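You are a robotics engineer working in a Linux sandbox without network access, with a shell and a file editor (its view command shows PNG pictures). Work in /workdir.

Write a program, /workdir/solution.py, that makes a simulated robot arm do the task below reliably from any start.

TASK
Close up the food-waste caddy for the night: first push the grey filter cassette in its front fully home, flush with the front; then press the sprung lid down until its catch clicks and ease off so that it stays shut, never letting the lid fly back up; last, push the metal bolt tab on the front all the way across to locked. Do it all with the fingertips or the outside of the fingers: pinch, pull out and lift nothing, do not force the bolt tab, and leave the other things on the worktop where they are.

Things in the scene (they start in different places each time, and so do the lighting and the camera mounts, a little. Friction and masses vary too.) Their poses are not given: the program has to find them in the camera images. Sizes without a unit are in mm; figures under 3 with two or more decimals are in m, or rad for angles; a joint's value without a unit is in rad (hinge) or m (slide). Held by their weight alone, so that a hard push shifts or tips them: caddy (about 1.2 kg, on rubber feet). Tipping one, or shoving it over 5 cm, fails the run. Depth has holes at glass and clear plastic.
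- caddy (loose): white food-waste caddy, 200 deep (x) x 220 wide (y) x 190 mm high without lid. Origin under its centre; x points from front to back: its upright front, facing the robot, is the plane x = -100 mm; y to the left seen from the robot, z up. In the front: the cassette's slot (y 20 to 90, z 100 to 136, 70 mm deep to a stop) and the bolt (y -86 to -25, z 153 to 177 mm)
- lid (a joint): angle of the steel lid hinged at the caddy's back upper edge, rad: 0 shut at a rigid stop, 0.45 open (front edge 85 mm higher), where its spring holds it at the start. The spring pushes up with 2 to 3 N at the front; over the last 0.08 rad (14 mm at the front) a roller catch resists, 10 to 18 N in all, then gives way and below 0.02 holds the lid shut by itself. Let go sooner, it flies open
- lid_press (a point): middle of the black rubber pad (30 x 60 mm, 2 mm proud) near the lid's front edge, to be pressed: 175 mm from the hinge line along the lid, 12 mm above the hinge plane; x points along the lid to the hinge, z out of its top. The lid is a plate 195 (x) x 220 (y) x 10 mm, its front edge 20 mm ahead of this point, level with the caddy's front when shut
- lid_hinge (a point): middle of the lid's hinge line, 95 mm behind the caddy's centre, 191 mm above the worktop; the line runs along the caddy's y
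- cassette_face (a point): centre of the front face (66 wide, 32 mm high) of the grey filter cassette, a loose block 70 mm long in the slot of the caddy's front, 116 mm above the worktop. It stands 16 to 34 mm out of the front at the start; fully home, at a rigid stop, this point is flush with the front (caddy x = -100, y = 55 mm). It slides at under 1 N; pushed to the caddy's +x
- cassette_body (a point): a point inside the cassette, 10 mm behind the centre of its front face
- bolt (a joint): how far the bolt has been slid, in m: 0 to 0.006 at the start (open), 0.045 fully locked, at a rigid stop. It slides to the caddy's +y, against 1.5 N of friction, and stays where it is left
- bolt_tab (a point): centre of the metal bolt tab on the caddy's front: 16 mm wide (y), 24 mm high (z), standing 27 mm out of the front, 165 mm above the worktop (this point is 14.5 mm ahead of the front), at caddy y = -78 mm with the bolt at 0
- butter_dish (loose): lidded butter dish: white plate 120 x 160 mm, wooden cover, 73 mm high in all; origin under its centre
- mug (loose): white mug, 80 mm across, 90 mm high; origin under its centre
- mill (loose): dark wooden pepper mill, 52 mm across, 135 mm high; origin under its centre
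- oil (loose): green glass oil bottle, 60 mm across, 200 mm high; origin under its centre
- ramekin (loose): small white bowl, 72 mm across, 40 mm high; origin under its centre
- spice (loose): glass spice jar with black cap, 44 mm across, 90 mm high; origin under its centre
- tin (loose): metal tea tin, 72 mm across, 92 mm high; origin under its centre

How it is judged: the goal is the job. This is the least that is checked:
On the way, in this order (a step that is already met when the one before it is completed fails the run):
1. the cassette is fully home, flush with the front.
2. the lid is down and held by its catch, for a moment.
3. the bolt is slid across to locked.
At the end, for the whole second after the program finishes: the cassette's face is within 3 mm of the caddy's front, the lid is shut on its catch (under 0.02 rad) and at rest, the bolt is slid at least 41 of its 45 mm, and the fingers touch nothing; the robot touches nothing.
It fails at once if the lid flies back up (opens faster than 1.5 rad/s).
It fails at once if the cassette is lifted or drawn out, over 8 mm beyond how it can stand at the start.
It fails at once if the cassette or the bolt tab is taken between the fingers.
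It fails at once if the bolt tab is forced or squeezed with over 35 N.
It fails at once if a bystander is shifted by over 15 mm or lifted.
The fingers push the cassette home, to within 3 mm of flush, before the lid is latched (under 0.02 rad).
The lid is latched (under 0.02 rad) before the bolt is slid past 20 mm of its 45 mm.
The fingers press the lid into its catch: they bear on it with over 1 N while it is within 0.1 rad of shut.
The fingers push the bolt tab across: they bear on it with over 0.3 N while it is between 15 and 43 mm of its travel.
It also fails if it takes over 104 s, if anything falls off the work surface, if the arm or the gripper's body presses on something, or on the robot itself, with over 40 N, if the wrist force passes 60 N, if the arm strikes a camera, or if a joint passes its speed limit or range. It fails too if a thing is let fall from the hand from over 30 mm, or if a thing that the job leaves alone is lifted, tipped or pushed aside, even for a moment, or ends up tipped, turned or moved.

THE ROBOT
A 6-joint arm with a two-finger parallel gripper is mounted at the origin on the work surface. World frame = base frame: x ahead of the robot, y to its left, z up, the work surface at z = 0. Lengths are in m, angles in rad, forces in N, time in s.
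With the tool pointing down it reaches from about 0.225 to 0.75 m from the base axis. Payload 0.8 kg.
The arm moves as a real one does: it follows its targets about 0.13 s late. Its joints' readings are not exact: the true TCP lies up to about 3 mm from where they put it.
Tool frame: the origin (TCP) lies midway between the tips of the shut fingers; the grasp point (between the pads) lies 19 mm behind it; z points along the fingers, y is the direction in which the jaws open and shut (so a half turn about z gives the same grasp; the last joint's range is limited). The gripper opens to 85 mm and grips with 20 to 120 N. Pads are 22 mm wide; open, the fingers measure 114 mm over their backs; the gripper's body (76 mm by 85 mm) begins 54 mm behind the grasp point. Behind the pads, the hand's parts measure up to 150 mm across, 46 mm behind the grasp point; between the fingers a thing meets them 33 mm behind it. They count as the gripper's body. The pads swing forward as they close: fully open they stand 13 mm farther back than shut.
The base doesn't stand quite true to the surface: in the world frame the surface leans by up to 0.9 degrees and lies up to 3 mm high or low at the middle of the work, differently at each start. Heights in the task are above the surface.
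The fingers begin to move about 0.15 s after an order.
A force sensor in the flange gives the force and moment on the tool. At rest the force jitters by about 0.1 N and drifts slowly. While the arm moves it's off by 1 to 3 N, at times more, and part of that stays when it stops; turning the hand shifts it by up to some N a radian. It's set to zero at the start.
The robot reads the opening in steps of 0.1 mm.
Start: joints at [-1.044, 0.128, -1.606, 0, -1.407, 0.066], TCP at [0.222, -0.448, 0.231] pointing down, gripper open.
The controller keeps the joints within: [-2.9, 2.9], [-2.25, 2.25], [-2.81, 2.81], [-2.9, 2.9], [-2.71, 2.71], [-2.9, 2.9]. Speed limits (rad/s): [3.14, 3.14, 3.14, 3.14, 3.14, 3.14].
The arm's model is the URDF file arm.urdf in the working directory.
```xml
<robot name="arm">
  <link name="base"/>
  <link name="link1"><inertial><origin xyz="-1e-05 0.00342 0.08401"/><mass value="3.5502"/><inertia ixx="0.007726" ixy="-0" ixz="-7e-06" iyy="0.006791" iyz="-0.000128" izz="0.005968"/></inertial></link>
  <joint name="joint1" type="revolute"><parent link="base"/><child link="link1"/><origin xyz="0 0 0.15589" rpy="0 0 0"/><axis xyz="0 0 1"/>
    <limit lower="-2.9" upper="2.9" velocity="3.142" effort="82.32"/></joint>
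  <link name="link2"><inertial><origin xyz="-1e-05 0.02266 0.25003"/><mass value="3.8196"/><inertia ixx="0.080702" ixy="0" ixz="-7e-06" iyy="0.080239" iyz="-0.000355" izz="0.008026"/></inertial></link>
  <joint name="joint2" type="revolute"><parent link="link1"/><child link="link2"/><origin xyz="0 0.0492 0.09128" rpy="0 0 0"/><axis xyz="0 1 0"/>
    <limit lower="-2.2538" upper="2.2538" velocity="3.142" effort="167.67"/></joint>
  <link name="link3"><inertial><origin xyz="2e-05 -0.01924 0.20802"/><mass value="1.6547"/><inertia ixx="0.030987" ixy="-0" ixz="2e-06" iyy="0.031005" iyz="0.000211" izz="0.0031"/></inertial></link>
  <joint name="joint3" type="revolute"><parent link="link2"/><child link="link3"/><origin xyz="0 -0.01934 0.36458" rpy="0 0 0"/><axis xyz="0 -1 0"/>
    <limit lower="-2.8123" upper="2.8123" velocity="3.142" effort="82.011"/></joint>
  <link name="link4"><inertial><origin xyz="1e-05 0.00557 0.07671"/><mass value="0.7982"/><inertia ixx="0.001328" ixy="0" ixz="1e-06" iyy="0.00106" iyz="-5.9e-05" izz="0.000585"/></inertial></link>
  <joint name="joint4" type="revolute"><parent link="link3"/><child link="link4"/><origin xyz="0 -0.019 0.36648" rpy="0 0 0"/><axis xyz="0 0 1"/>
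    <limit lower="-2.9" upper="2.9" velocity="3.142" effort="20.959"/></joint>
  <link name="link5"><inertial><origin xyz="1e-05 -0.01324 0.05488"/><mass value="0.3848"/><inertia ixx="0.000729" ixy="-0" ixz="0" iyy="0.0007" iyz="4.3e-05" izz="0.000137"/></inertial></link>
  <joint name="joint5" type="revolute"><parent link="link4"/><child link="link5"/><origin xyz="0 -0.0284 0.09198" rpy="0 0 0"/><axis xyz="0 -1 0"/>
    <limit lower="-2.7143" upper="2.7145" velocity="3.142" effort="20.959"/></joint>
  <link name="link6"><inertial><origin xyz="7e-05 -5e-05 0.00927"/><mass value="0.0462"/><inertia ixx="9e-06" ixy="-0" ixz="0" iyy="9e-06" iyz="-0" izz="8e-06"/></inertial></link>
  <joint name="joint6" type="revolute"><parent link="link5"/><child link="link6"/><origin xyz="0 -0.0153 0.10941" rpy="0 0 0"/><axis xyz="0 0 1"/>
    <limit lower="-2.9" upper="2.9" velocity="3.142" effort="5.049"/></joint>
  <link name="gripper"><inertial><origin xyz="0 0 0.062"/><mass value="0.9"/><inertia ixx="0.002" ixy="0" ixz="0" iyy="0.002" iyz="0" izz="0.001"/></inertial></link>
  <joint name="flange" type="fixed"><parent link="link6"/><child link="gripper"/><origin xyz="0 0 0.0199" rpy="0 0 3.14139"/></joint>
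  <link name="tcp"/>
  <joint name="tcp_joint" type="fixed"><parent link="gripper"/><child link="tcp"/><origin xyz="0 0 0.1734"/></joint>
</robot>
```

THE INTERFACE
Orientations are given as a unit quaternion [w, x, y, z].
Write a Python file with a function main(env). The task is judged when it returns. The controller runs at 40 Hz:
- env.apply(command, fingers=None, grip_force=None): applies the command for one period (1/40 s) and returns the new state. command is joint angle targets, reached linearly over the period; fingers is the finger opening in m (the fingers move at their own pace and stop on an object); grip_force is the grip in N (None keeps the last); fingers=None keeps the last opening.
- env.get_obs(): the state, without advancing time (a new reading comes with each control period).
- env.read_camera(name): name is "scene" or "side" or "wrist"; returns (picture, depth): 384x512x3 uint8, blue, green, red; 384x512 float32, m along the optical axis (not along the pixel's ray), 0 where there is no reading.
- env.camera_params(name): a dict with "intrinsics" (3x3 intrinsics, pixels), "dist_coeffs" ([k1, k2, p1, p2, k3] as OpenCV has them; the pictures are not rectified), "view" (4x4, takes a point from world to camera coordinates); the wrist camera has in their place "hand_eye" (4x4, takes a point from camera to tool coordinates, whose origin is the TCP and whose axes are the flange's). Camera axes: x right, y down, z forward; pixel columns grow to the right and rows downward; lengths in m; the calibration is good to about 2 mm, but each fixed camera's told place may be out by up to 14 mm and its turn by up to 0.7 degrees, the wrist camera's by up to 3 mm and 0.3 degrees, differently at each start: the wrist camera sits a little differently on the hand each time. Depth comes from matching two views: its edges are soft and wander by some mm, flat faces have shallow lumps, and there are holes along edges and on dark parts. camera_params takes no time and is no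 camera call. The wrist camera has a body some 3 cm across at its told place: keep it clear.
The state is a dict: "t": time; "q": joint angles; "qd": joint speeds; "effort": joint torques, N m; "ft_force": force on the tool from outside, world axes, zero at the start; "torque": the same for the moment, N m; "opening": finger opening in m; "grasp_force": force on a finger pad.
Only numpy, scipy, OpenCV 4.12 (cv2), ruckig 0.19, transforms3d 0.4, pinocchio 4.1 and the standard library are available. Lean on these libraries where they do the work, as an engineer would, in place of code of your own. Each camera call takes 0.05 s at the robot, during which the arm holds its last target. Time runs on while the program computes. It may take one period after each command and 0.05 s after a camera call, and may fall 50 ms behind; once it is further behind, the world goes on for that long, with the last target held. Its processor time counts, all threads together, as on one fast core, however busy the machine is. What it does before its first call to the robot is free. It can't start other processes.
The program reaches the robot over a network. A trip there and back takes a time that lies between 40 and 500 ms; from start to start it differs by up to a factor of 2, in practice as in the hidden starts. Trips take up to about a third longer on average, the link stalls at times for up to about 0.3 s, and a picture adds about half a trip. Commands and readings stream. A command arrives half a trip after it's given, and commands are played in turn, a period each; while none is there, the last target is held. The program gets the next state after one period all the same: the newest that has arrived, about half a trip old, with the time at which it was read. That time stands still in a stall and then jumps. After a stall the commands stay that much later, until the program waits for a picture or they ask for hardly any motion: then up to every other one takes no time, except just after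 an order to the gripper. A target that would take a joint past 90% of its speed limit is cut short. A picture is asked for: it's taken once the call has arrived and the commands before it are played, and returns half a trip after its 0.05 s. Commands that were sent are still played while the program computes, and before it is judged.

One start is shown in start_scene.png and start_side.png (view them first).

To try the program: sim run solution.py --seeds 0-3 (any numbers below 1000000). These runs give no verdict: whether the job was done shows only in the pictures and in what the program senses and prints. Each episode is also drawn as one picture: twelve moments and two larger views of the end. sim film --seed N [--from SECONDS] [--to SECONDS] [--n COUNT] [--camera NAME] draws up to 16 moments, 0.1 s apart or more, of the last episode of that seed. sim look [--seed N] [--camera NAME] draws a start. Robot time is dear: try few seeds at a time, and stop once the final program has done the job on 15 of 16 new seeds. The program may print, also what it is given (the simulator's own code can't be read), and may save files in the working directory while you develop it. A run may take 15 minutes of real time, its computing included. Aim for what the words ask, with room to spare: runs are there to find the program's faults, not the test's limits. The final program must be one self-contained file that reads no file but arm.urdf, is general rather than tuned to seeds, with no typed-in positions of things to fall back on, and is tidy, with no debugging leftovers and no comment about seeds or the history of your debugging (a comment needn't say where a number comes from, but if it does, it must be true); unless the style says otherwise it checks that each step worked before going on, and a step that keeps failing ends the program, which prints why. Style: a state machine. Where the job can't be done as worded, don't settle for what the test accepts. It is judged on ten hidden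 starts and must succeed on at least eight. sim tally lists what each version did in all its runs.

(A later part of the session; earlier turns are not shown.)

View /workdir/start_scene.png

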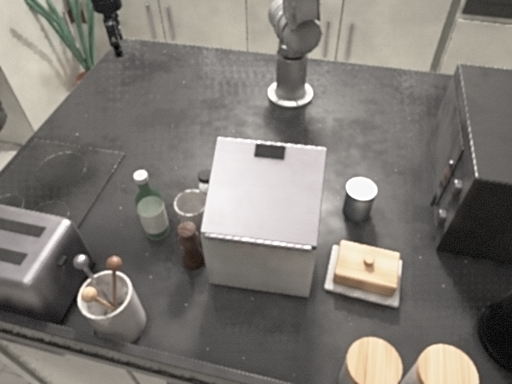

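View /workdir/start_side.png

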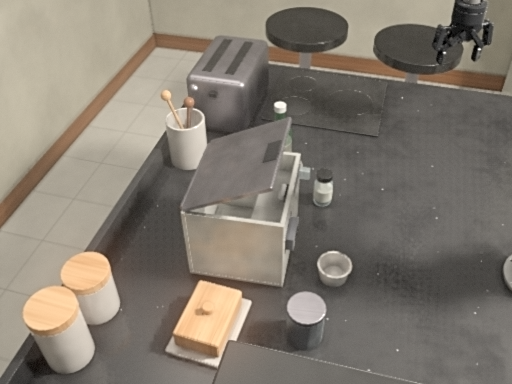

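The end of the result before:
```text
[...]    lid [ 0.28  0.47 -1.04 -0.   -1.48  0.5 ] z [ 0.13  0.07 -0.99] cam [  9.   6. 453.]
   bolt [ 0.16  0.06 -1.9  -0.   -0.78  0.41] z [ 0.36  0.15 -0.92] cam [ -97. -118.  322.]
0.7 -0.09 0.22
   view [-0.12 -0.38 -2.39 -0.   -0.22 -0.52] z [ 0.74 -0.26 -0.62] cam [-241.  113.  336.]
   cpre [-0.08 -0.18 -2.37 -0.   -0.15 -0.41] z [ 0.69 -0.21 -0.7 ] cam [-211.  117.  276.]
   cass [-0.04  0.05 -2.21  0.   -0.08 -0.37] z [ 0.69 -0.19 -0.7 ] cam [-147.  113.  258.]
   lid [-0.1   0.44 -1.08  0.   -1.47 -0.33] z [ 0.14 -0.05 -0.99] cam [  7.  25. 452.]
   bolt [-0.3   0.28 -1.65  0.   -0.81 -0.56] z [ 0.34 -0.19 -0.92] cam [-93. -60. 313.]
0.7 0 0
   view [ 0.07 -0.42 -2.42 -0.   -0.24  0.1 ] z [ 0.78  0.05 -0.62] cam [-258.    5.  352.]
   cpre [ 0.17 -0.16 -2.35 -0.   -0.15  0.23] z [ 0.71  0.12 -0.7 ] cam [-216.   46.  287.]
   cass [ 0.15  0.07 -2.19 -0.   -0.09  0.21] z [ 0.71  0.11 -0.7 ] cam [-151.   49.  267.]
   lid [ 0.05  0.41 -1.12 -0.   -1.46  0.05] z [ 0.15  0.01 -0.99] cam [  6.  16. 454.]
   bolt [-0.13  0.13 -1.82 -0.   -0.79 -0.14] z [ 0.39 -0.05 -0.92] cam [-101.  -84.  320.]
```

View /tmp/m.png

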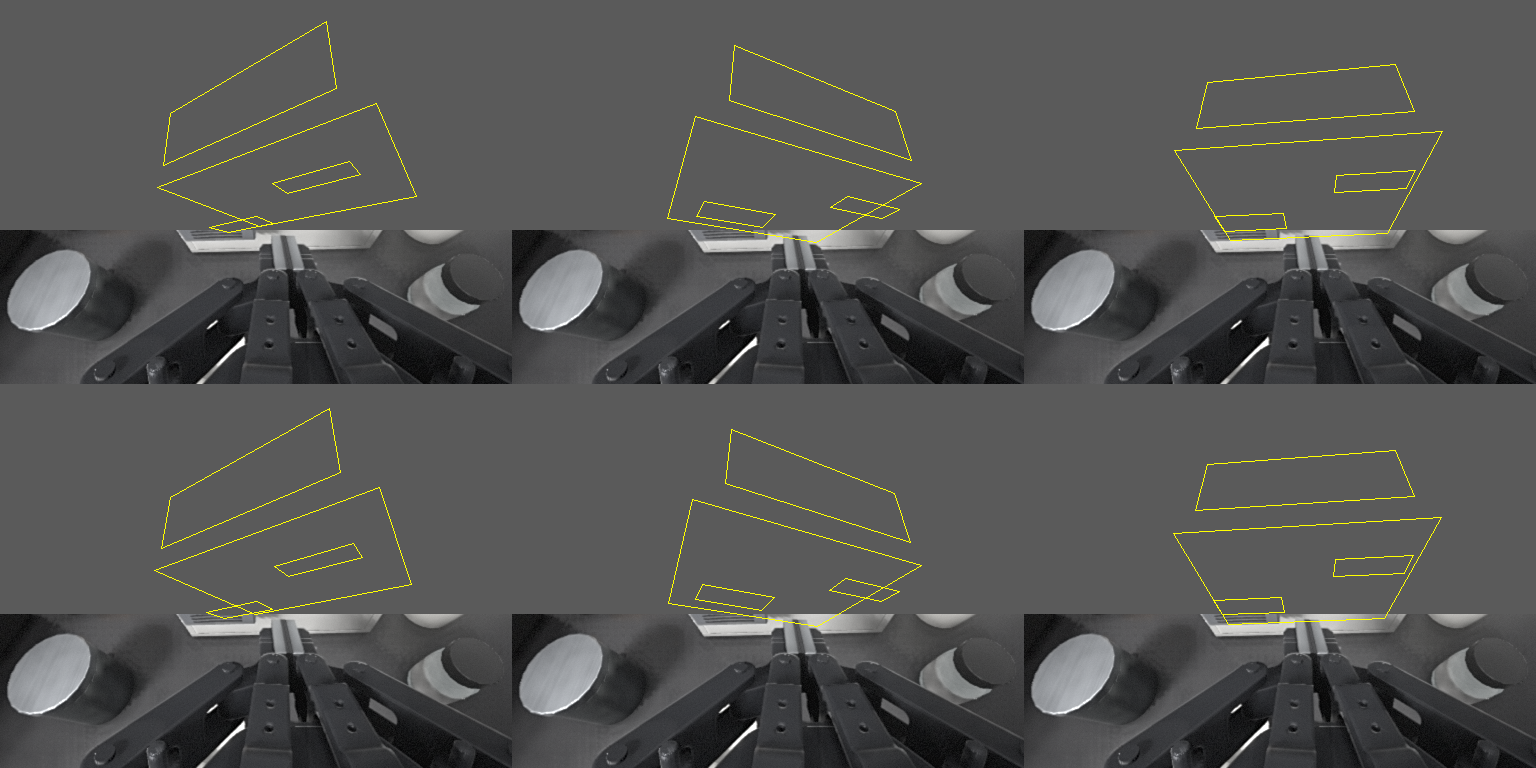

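```bash
cd /workdir; sim run solution.py --seeds 105,200-205
```

```text
seed 105: ran (55.65 s)
  peaks (forces smoothed over 0.04 s; joint_speed as a share of its limit): {'wrist_N': 15.72, 'joint_speed': 0.29}
  printed:
      4.4 s: cassette 27.0 mm out, lid at 0.450 rad, bolt at 3.8 mm
     17.2 s: cassette 0.5 mm out, lid at 0.450 rad, bolt at 4.1 mm
     37.8 s: cassette 0.5 mm out, lid at 0.008 rad, bolt at 4.3 mm
     53.7 s: cassette 0.6 mm out, lid at 0.008 rad, bolt at 45.0 mm
    Done: the cassette is home, the lid is latched and the bolt is locked.
seed 200: ran (55.92 s)
  peaks (forces smoothed over 0.04 s; joint_speed as a share of its limit): {'wrist_N': 15.94, 'joint_speed': 0.29}
  printed:
      4.2 s: cassette 23.8 mm out, lid at 0.450 rad, bolt at 2.1 mm
     16.5 s: cassette 0.4 mm out, lid at 0.450 rad, bolt at 1.4 mm
     37.8 s: cassette 0.2 mm out, lid at -0.000 rad, bolt at 1.5 mm
     54.0 s: cassette 0.1 mm out, lid at -0.001 rad, bolt at 44.7 mm
    Done: the cassette is home, the lid is latched and the bolt is locked.
seed 201: ran (56.68 s)
  peaks (forces smoothed over 0.04 s; joint_speed as a share of its limit): {'wrist_N': 15.31, 'joint_speed': 0.29}
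  printed:
      4.4 s: cassette 21.8 mm out, lid at 0.450 rad, bolt at 7.7 mm
     17.4 s: cassette 0.0 mm out, lid at 0.450 rad, bolt at 6.6 mm
     38.0 s: cassette 0.2 mm out, lid at 0.006 rad, bolt at 6.9 mm
     54.5 s: cassette 0.2 mm out, lid at 0.006 rad, bolt at 45.6 mm
    Done: the cassette is home, the lid is latched and the bolt is locked.
seed 202: ran (57.68 s)
  peaks (forces smoothed over 0.04 s; joint_speed as a share of its limit): {'wrist_N': 13.82, 'joint_speed': 0.29}
  printed:
      4.4 s: cassette 28.6 mm out, lid at 0.450 rad, bolt at 2.8 mm
     18.9 s: cassette 0.2 mm out, lid at 0.450 rad, bolt at 2.5 mm
     39.0 s: cassette 0.3 mm out, lid at 0.002 rad, bolt at 2.6 mm
     55.5 s: cassette 0.3 mm out, lid at 0.002 rad, bolt at 46.1 mm
    Done: the cassette is home, the lid is latched and the bolt is locked.
seed 203: ran (52.11 s)
  peaks (forces smoothed over 0.04 s; joint_speed as a share of its limit): {'wrist_N': 17.46, 'joint_speed': 0.29}
  printed:
      3.9 s: cassette 28.3 mm out, lid at 0.450 rad, bolt at 6.1 mm
     15.8 s: cassette 0.3 mm out, lid at 0.450 rad, bolt at 5.8 mm
     35.4 s: cassette 0.0 mm out, lid at 0.002 rad, bolt at 5.8 mm
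     50.3 s: cassette 0.3 mm out, lid at 0.002 rad, bolt at 45.7 mm
    Done: the cassette is home, the lid is latched and the bolt is locked.
seed 204: ran (54.87 s)
  peaks (forces smoothed over 0.04 s; joint_speed as a share of its limit): {'wrist_N': 14.23, 'joint_speed': 0.29}
  printed:
      4.3 s: cassette 33.6 mm out, lid at 0.450 rad, bolt at 6.5 mm
     17.4 s: cassette 0.2 mm out, lid at 0.450 rad, bolt at 6.2 mm
     37.4 s: cassette 0.4 mm out, lid at 0.001 rad, bolt at 6.9 mm
     53.1 s: cassette 0.3 mm out, lid at 0.001 rad, bolt at 45.1 mm
    Done: the cassette is home, the lid is latched and the bolt is locked.
seed 205: ran (56.38 s)
  peaks (forces smoothed over 0.04 s; joint_speed as a share of its limit): {'wrist_N': 18.35, 'joint_speed': 0.29}
  printed:
      4.1 s: cassette 26.9 mm out, lid at 0.450 rad, bolt at 3.4 mm
     16.6 s: cassette 0.2 mm out, lid at 0.450 rad, bolt at 3.8 mm
     38.3 s: cassette 0.5 mm out, lid at 0.006 rad, bolt at 3.2 mm
     54.5 s: cassette 0.2 mm out, lid at 0.006 rad, bolt at 46.0 mm
    Done: the cassette is home, the lid is latched and the bolt is locked.
seed 105 drawn, picture: /workdir/pics/film_27_105.png
seed 200 drawn, picture: /workdir/pics/film_27_200.png
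seed 201 drawn, picture: /workdir/pics/film_27_201.png
seed 202 drawn, picture: /workdir/pics/film_27_202.png
seed 203 drawn, picture: /workdir/pics/film_27_203.png
seed 204 drawn, picture: /workdir/pics/film_27_204.png
seed 205 drawn, picture: /workdir/pics/film_27_205.png
7 run
```

```bash
cd /workdir; sim run solution.py --seeds 206-215 | grep -v "drawn\|printed"; cat > dev/chk.py <<'E'
import cv2,glob,numpy as np
W=[];D=[]
for s in range(200,216):
    im=cv2.imread(sorted(glob.glob(f'pics/film_*_{s}.png'))[-1])
    W.append(cv2.resize(im[675:,:600],(480,360)))
    a=im[:225,:300];b=im[450:675,900:]
    g=lambda i:cv2.cvtColor(i,cv2.COLOR_BGR2GRAY)
    D.append(cv2.resize(np.dstack([g(a),g(a),g(b)]),(480,360)))
for n,L in(('w',W),('d',D)):cv2.imwrite(f'/tmp/{n}.png',np.vstack([np.hstack(L[i:i+4]) for i in range(0,16,4)]))
E
python dev/chk.py; sim tally
```

View /tmp/w.png

View /tmp/d.png

```text
seed 206: ran (54.79 s)
  peaks (forces smoothed over 0.04 s; joint_speed as a share of its limit): {'wrist_N': 14.32, 'joint_speed': 0.29}
      4.0 s: cassette 18.1 mm out, lid at 0.450 rad, bolt at 4.8 mm
     15.8 s: cassette 0.2 mm out, lid at 0.450 rad, bolt at 5.5 mm
     36.7 s: cassette 0.1 mm out, lid at 0.002 rad, bolt at 5.5 mm
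     52.8 s: cassette 0.2 mm out, lid at 0.002 rad, bolt at 46.1 mm
    Done: the cassette is home, the lid is latched and the bolt is locked.
seed 207: ran (52.63 s)
  peaks (forces smoothed over 0.04 s; joint_speed as a share of its limit): {'wrist_N': 14.63, 'joint_speed': 0.29}
      4.0 s: cassette 19.7 mm out, lid at 0.450 rad, bolt at 4.7 mm
     14.5 s: cassette 0.4 mm out, lid at 0.450 rad, bolt at 5.1 mm
     34.8 s: cassette 0.2 mm out, lid at 0.011 rad, bolt at 4.6 mm
     50.8 s: cassette 0.4 mm out, lid at 0.011 rad, bolt at 46.0 mm
    Done: the cassette is home, the lid is latched and the bolt is locked.
seed 208: ran (59.49 s)
  peaks (forces smoothed over 0.04 s; joint_speed as a share of its limit): {'wrist_N': 17.16, 'joint_speed': 0.29}
      4.4 s: cassette 17.6 mm out, lid at 0.450 rad, bolt at 4.1 mm
     18.0 s: cassette 0.5 mm out, lid at 0.450 rad, bolt at 2.4 mm
     40.4 s: cassette 0.4 mm out, lid at 0.003 rad, bolt at 2.6 mm
     57.2 s: cassette 0.3 mm out, lid at 0.004 rad, bolt at 45.5 mm
    Done: the cassette is home, the lid is latched and the bolt is locked.
seed 209: ran (58.24 s)
  peaks (forces smoothed over 0.04 s; joint_speed as a share of its limit): {'wrist_N': 16.1, 'joint_speed': 0.29}
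      4.1 s: cassette 31.5 mm out, lid at 0.450 rad, bolt at 1.4 mm
     18.5 s: cassette 0.2 mm out, lid at 0.450 rad, bolt at 1.3 mm
     39.8 s: cassette 0.2 mm out, lid at 0.000 rad, bolt at 1.6 mm
     56.3 s: cassette -0.1 mm out, lid at 0.000 rad, bolt at 44.9 mm
    Done: the cassette is home, the lid is latched and the bolt is locked.
seed 210: ran (56.35 s)
  peaks (forces smoothed over 0.04 s; joint_speed as a share of its limit): {'wrist_N': 13.83, 'joint_speed': 0.29}
      4.2 s: cassette 35.9 mm out, lid at 0.450 rad, bolt at 7.1 mm
     18.2 s: cassette 0.3 mm out, lid at 0.450 rad, bolt at 6.3 mm
     38.5 s: cassette 0.2 mm out, lid at -0.001 rad, bolt at 6.4 mm
     54.4 s: cassette 0.3 mm out, lid at -0.001 rad, bolt at 46.0 mm
    Done: the cassette is home, the lid is latched and the bolt is locked.
seed 211: ran (55.87 s)
  peaks (forces smoothed over 0.04 s; joint_speed as a share of its limit): {'wrist_N': 14.25, 'joint_speed': 0.29}
      4.0 s: cassette 28.3 mm out, lid at 0.450 rad, bolt at 2.9 mm
     16.5 s: cassette 0.4 mm out, lid at 0.450 rad, bolt at 1.7 mm
     37.7 s: cassette 0.3 mm out, lid at -0.001 rad, bolt at 2.0 mm
     54.0 s: cassette 0.5 mm out, lid at -0.001 rad, bolt at 46.2 mm
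    Done: the cassette is home, the lid is latched and the bolt is locked.
seed 212: ran (58.0 s)
  peaks (forces smoothed over 0.04 s; joint_speed as a share of its limit): {'wrist_N': 14.61, 'joint_speed': 0.29}
      4.1 s: cassette 31.5 mm out, lid at 0.450 rad, bolt at 2.8 mm
     19.4 s: cassette 0.3 mm out, lid at 0.450 rad, bolt at 2.0 mm
     39.0 s: cassette 0.3 mm out, lid at 0.005 rad, bolt at 2.5 mm
     56.0 s: cassette 0.2 mm out, lid at 0.005 rad, bolt at 45.7 mm
    Done: the cassette is home, the lid is latched and the bolt is locked.
seed 213: ran (55.0 s)
  peaks (forces smoothed over 0.04 s; joint_speed as a share of its limit): {'wrist_N': 13.94, 'joint_speed': 0.29}
      4.1 s: cassette 27.0 mm out, lid at 0.450 rad, bolt at 3.2 mm
     16.9 s: cassette 0.0 mm out, lid at 0.450 rad, bolt at 2.5 mm
     36.8 s: cassette 0.1 mm out, lid at 0.009 rad, bolt at 2.9 mm
     53.1 s: cassette 0.2 mm out, lid at 0.009 rad, bolt at 45.3 mm
    Done: the cassette is home, the lid is latched and the bolt is locked.
seed 214: ran (54.58 s)
  peaks (forces smoothed over 0.04 s; joint_speed as a share of its limit): {'wrist_N': 15.15, 'joint_speed': 0.28}
      3.8 s: cassette 25.9 mm out, lid at 0.450 rad, bolt at 4.3 mm
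     16.1 s: cassette 0.6 mm out, lid at 0.450 rad, bolt at 4.9 mm
     36.8 s: cassette 0.5 mm out, lid at 0.002 rad, bolt at 3.6 mm
     52.7 s: cassette 0.6 mm out, lid at 0.001 rad, bolt at 46.0 mm
    Done: the cassette is home, the lid is latched and the bolt is locked.
seed 215: ran (53.82 s)
  peaks (forces smoothed over 0.04 s; joint_speed as a share of its limit): {'wrist_N': 15.39, 'joint_speed': 0.28}
      4.0 s: cassette 24.8 mm out, lid at 0.450 rad, bolt at 7.0 mm
     16.2 s: cassette 0.0 mm out, lid at 0.450 rad, bolt at 6.6 mm
     36.6 s: cassette -0.1 mm out, lid at -0.003 rad, bolt at 6.1 mm
     51.8 s: cassette 0.1 mm out, lid at -0.005 rad, bolt at 46.4 mm
    Done: the cassette is home, the lid is latched and the bolt is locked.
10 run
version 1, dev/cap0.py: 3 runs, on seeds 0-2; peak wrist force 0 N, highest fall 0 mm, largest shift of a thing to be left alone 0 mm
version 2, dev/cap1.py: 2 runs, on seeds 1-2; peak wrist force 1 N, highest fall 0 mm, largest shift of a thing to be left alone 0 mm
version 3, rec.py: 2 runs, on seeds 1-2; peak wrist force 23 N, highest fall 0 mm, largest shift of a thing to be left alone 0 mm
version 4, rec.py: 4 runs, on seeds 1,3-5; peak wrist force 18 N, highest fall 0 mm, largest shift of a thing to be left alone 0 mm
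version 5, solution.py: 6 runs, on seeds 100-105; peak wrist force 19 N, highest fall 0 mm, largest shift of a thing to be left alone 0 mm
version 6, rec.py: 3 runs, on seeds 101-102,105; peak wrist force 1 N, highest fall 0 mm, largest shift of a thing to be left alone 0 mm
version 7, solution.py as it stands: 17 runs, on seeds 105,200-215; peak wrist force 18 N, highest fall 0 mm, largest shift of a thing to be left alone 0 mm
```

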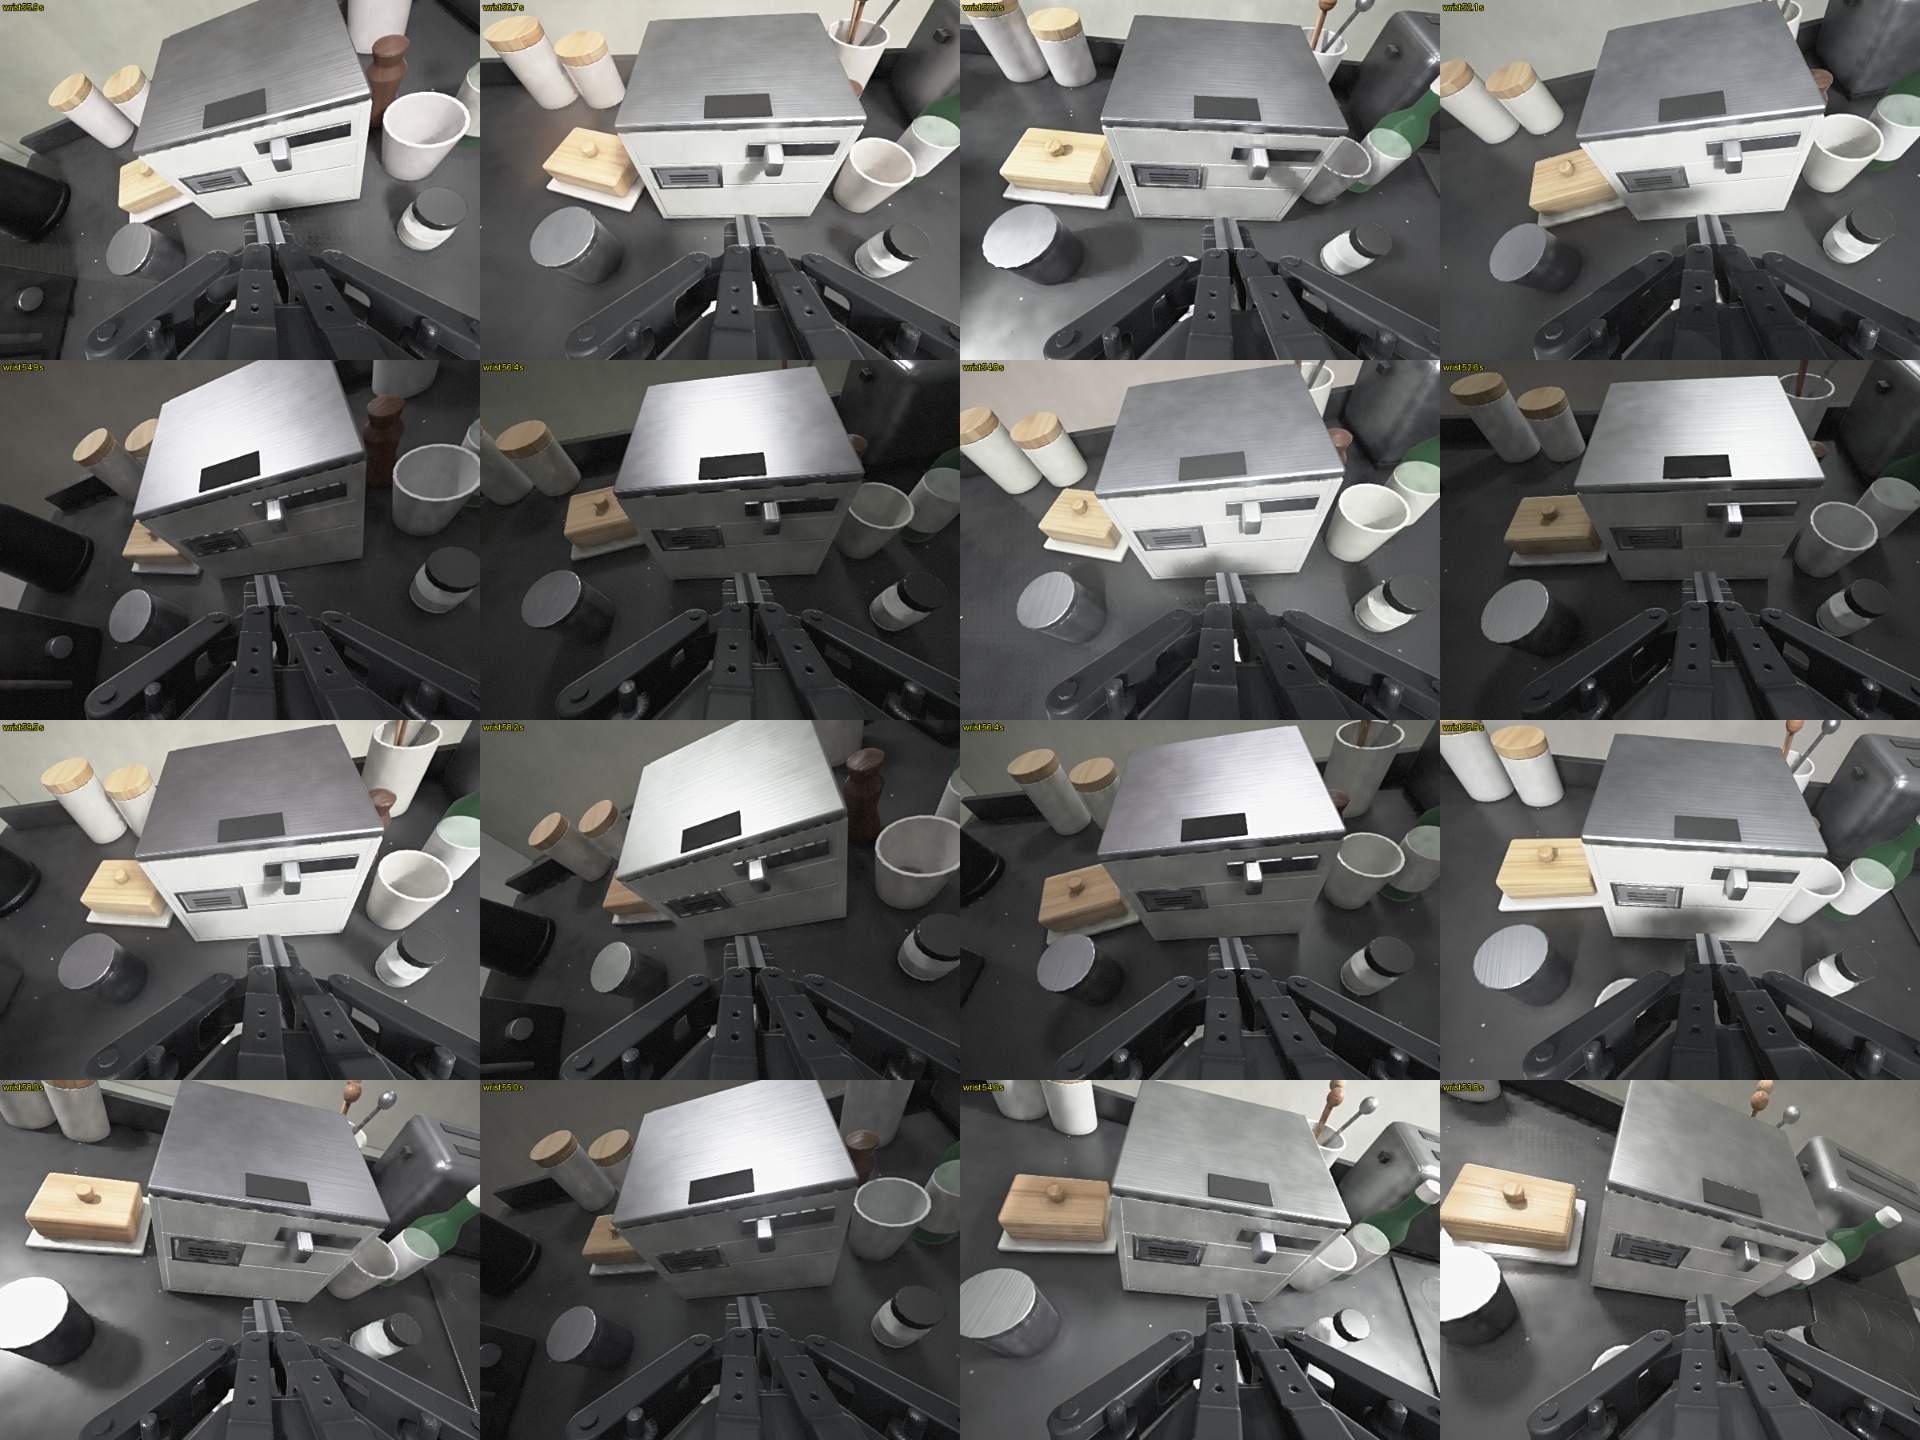

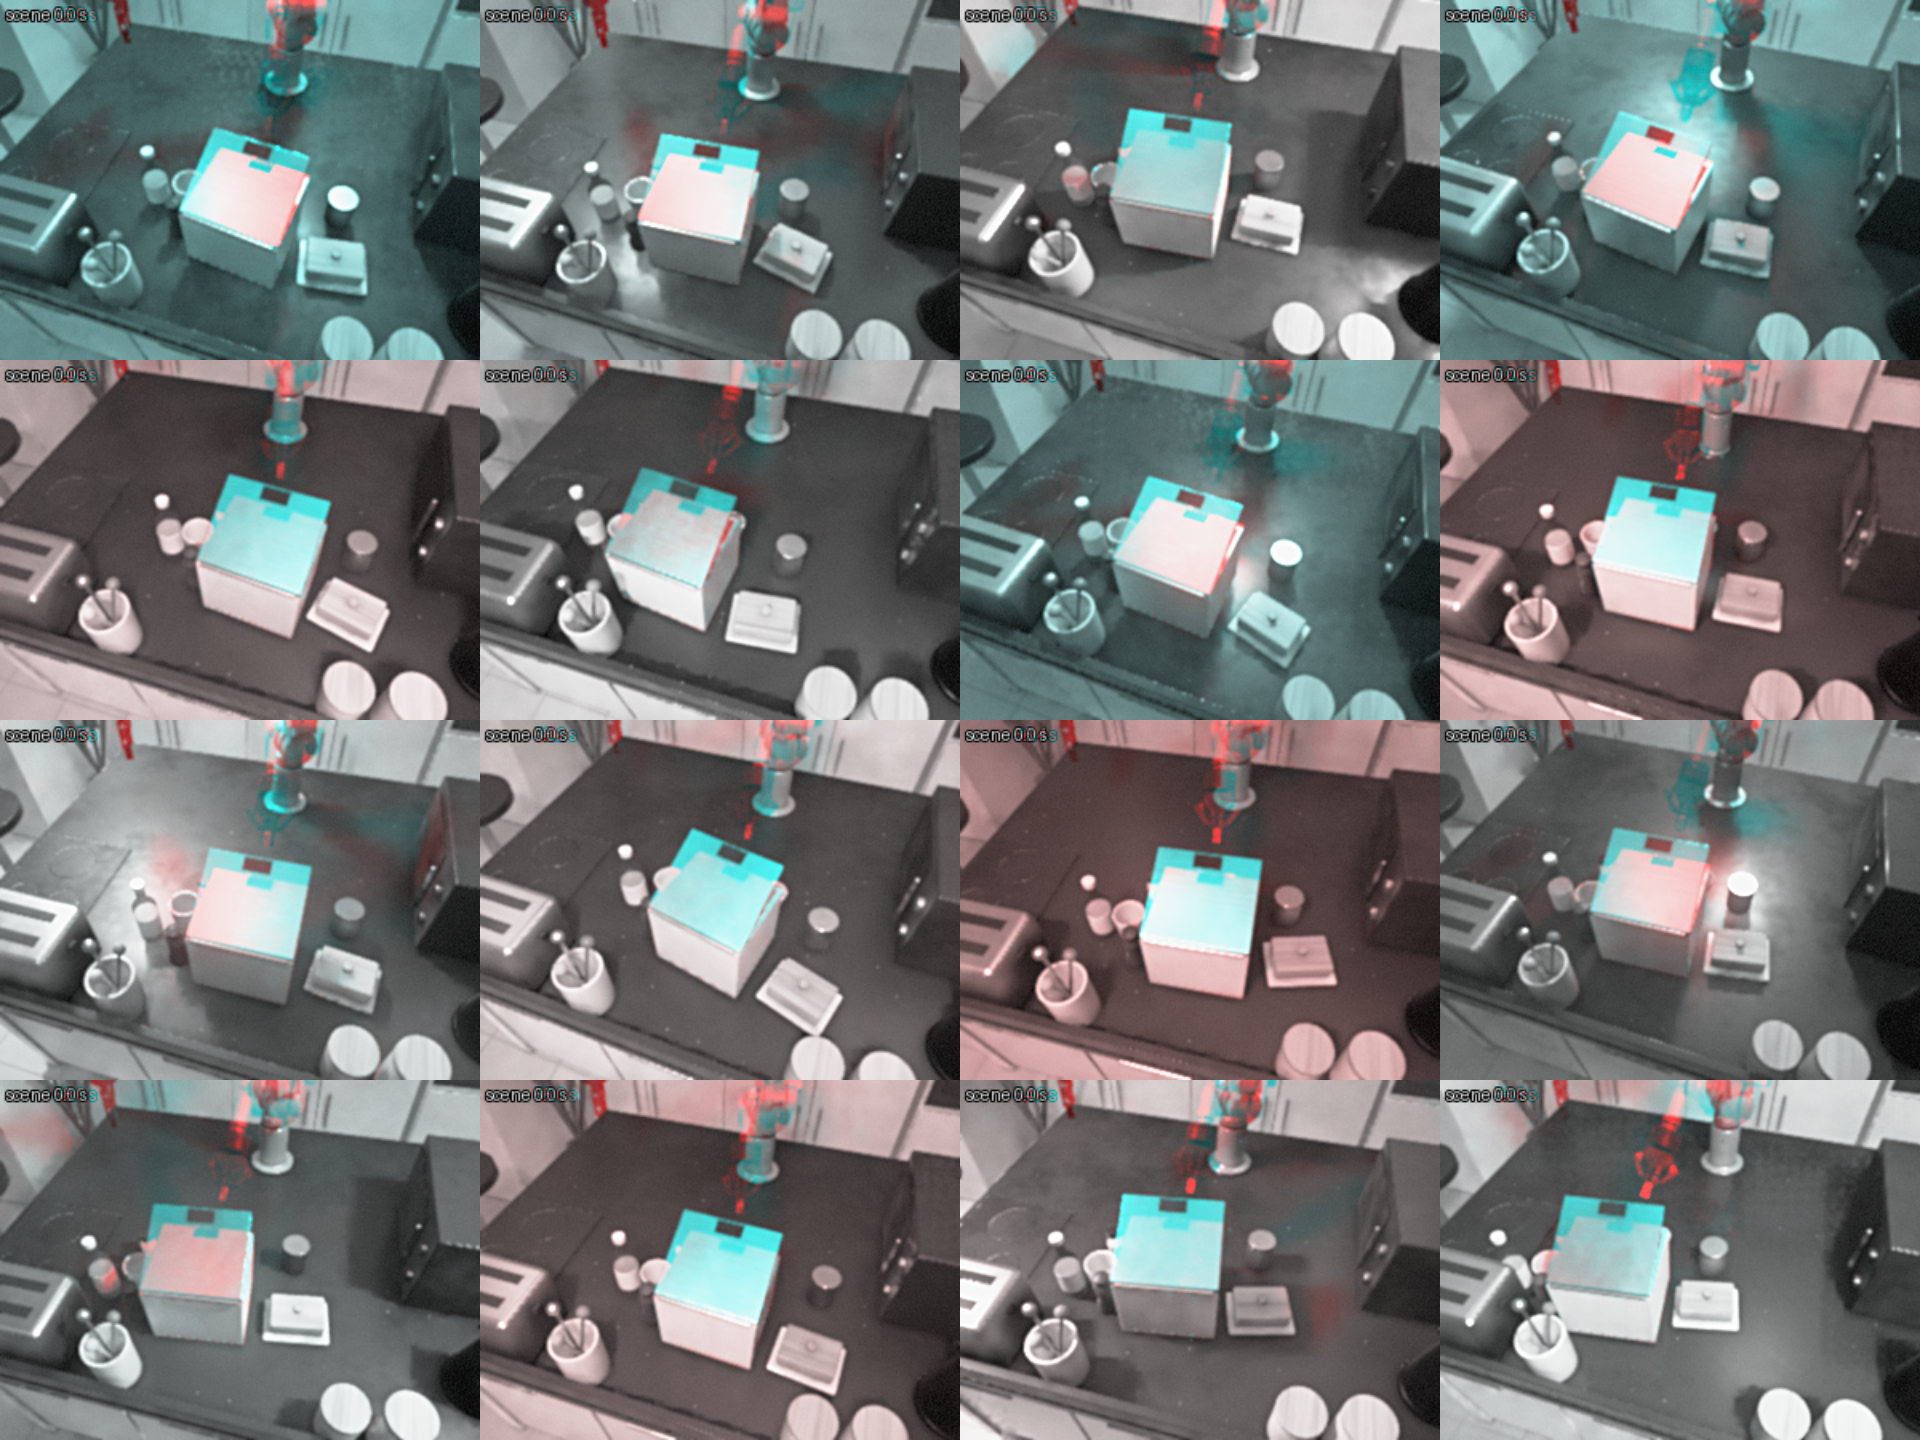

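```bash
cd /workdir; rm -rf rec.py dev data keep __pycache__; grep -n -i "seed\|pickle\|debug" solution.py; sed -n 1,66p solution.py; ls; sim tally | tail -1
```

```text
"""Close up the food-waste caddy: push the cassette home, latch the lid, slide the bolt.

The scene camera finds the caddy by its sloping lid. The wrist camera then measures
the caddy's front before and after every step. All pushing is done with the shut
fingers, and the last millimetres of each push are crept with an eye on the wrist force.

Units are m, rad, N and s. Positions are in the caddy's frame unless named `world`.
A hand pose is [x, y, z, tilt]: the TCP, and how far the fingers lean from straight
down, away from the robot's base.
"""
import os
from collections import Counter, deque
from dataclasses import dataclass
from enum import Enum, auto

import cv2
import numpy as np
import pinocchio as pin
import ruckig

PERIOD = 1 / 40

# The caddy
FRONT_X = -0.100
WIDTH = 0.220
HINGE_X, HINGE_Z = 0.095, 0.191
LID_LENGTH, LID_THICKNESS = 0.195, 0.010
LID_OPEN, LID_CATCH = 0.45, 0.08
PAD_RADIUS, PAD_HEIGHT = 0.175, 0.012
CASSETTE_Y, CASSETTE_Z = 0.055, 0.116
TAB_Y, TAB_Z = -0.078, 0.165
TAB_WIDTH, TAB_HEIGHT, TAB_REACH = 0.016, 0.024, 0.027
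BOLT_TRAVEL = 0.045

# The shut fingertips: half sizes along the tool's x and y
TIP_HALF_X, TIP_HALF_Y = 0.0075, 0.013
GRIP_FORCE = 40.0

# Hand poses and tilts
VIEW_DISTANCE, VIEW_HEIGHT = 0.095, 0.200
VIEW_TILT, CASSETTE_TILT, LID_TILT, BOLT_TILT = 0.9, 0.8, 0.15, 0.4

# Speeds
TRAVEL_SPEED, PUSH_SPEED, CREEP_SPEED = 0.15, 0.015, 0.0015
JOINT_SPEED = 0.9
TILT_LEVER = 0.2  # turns a change of tilt into a path length

# Finding a stop by touch
CREEP_BEFORE = 0.005  # creeping starts this far short of where the camera puts the stop
STOP_FORCE = 2.5  # rise that marks a rigid stop
SNAG_FORCE = 8.0  # more than any free move or sliding part should take
CATCH_FORCE = 4.5  # rise or fall that marks each stage of latching the lid
LID_FORCE_LIMIT = 28.0

# What counts as done
CASSETTE_FLUSH, BOLT_LOCKED = 0.0015, 0.0435
LID_SHUT = LID_CATCH / 2  # allows for camera error: a lid that is not latched springs wide open
MAX_TRIES = 3
LAST_START = 85.0  # no push is begun later than this


class StepFailed(Exception):
    """A step did not work, and may be tried again."""


# ---------------------------------------------------------------- perception
arm.urdf
pics
solution.py
start_scene.png
start_side.png
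version 7, solution.py as it stands: 17 runs, on seeds 105,200-215; peak wrist force 18 N, highest fall 0 mm, largest shift of a thing to be left alone 0 mm
```

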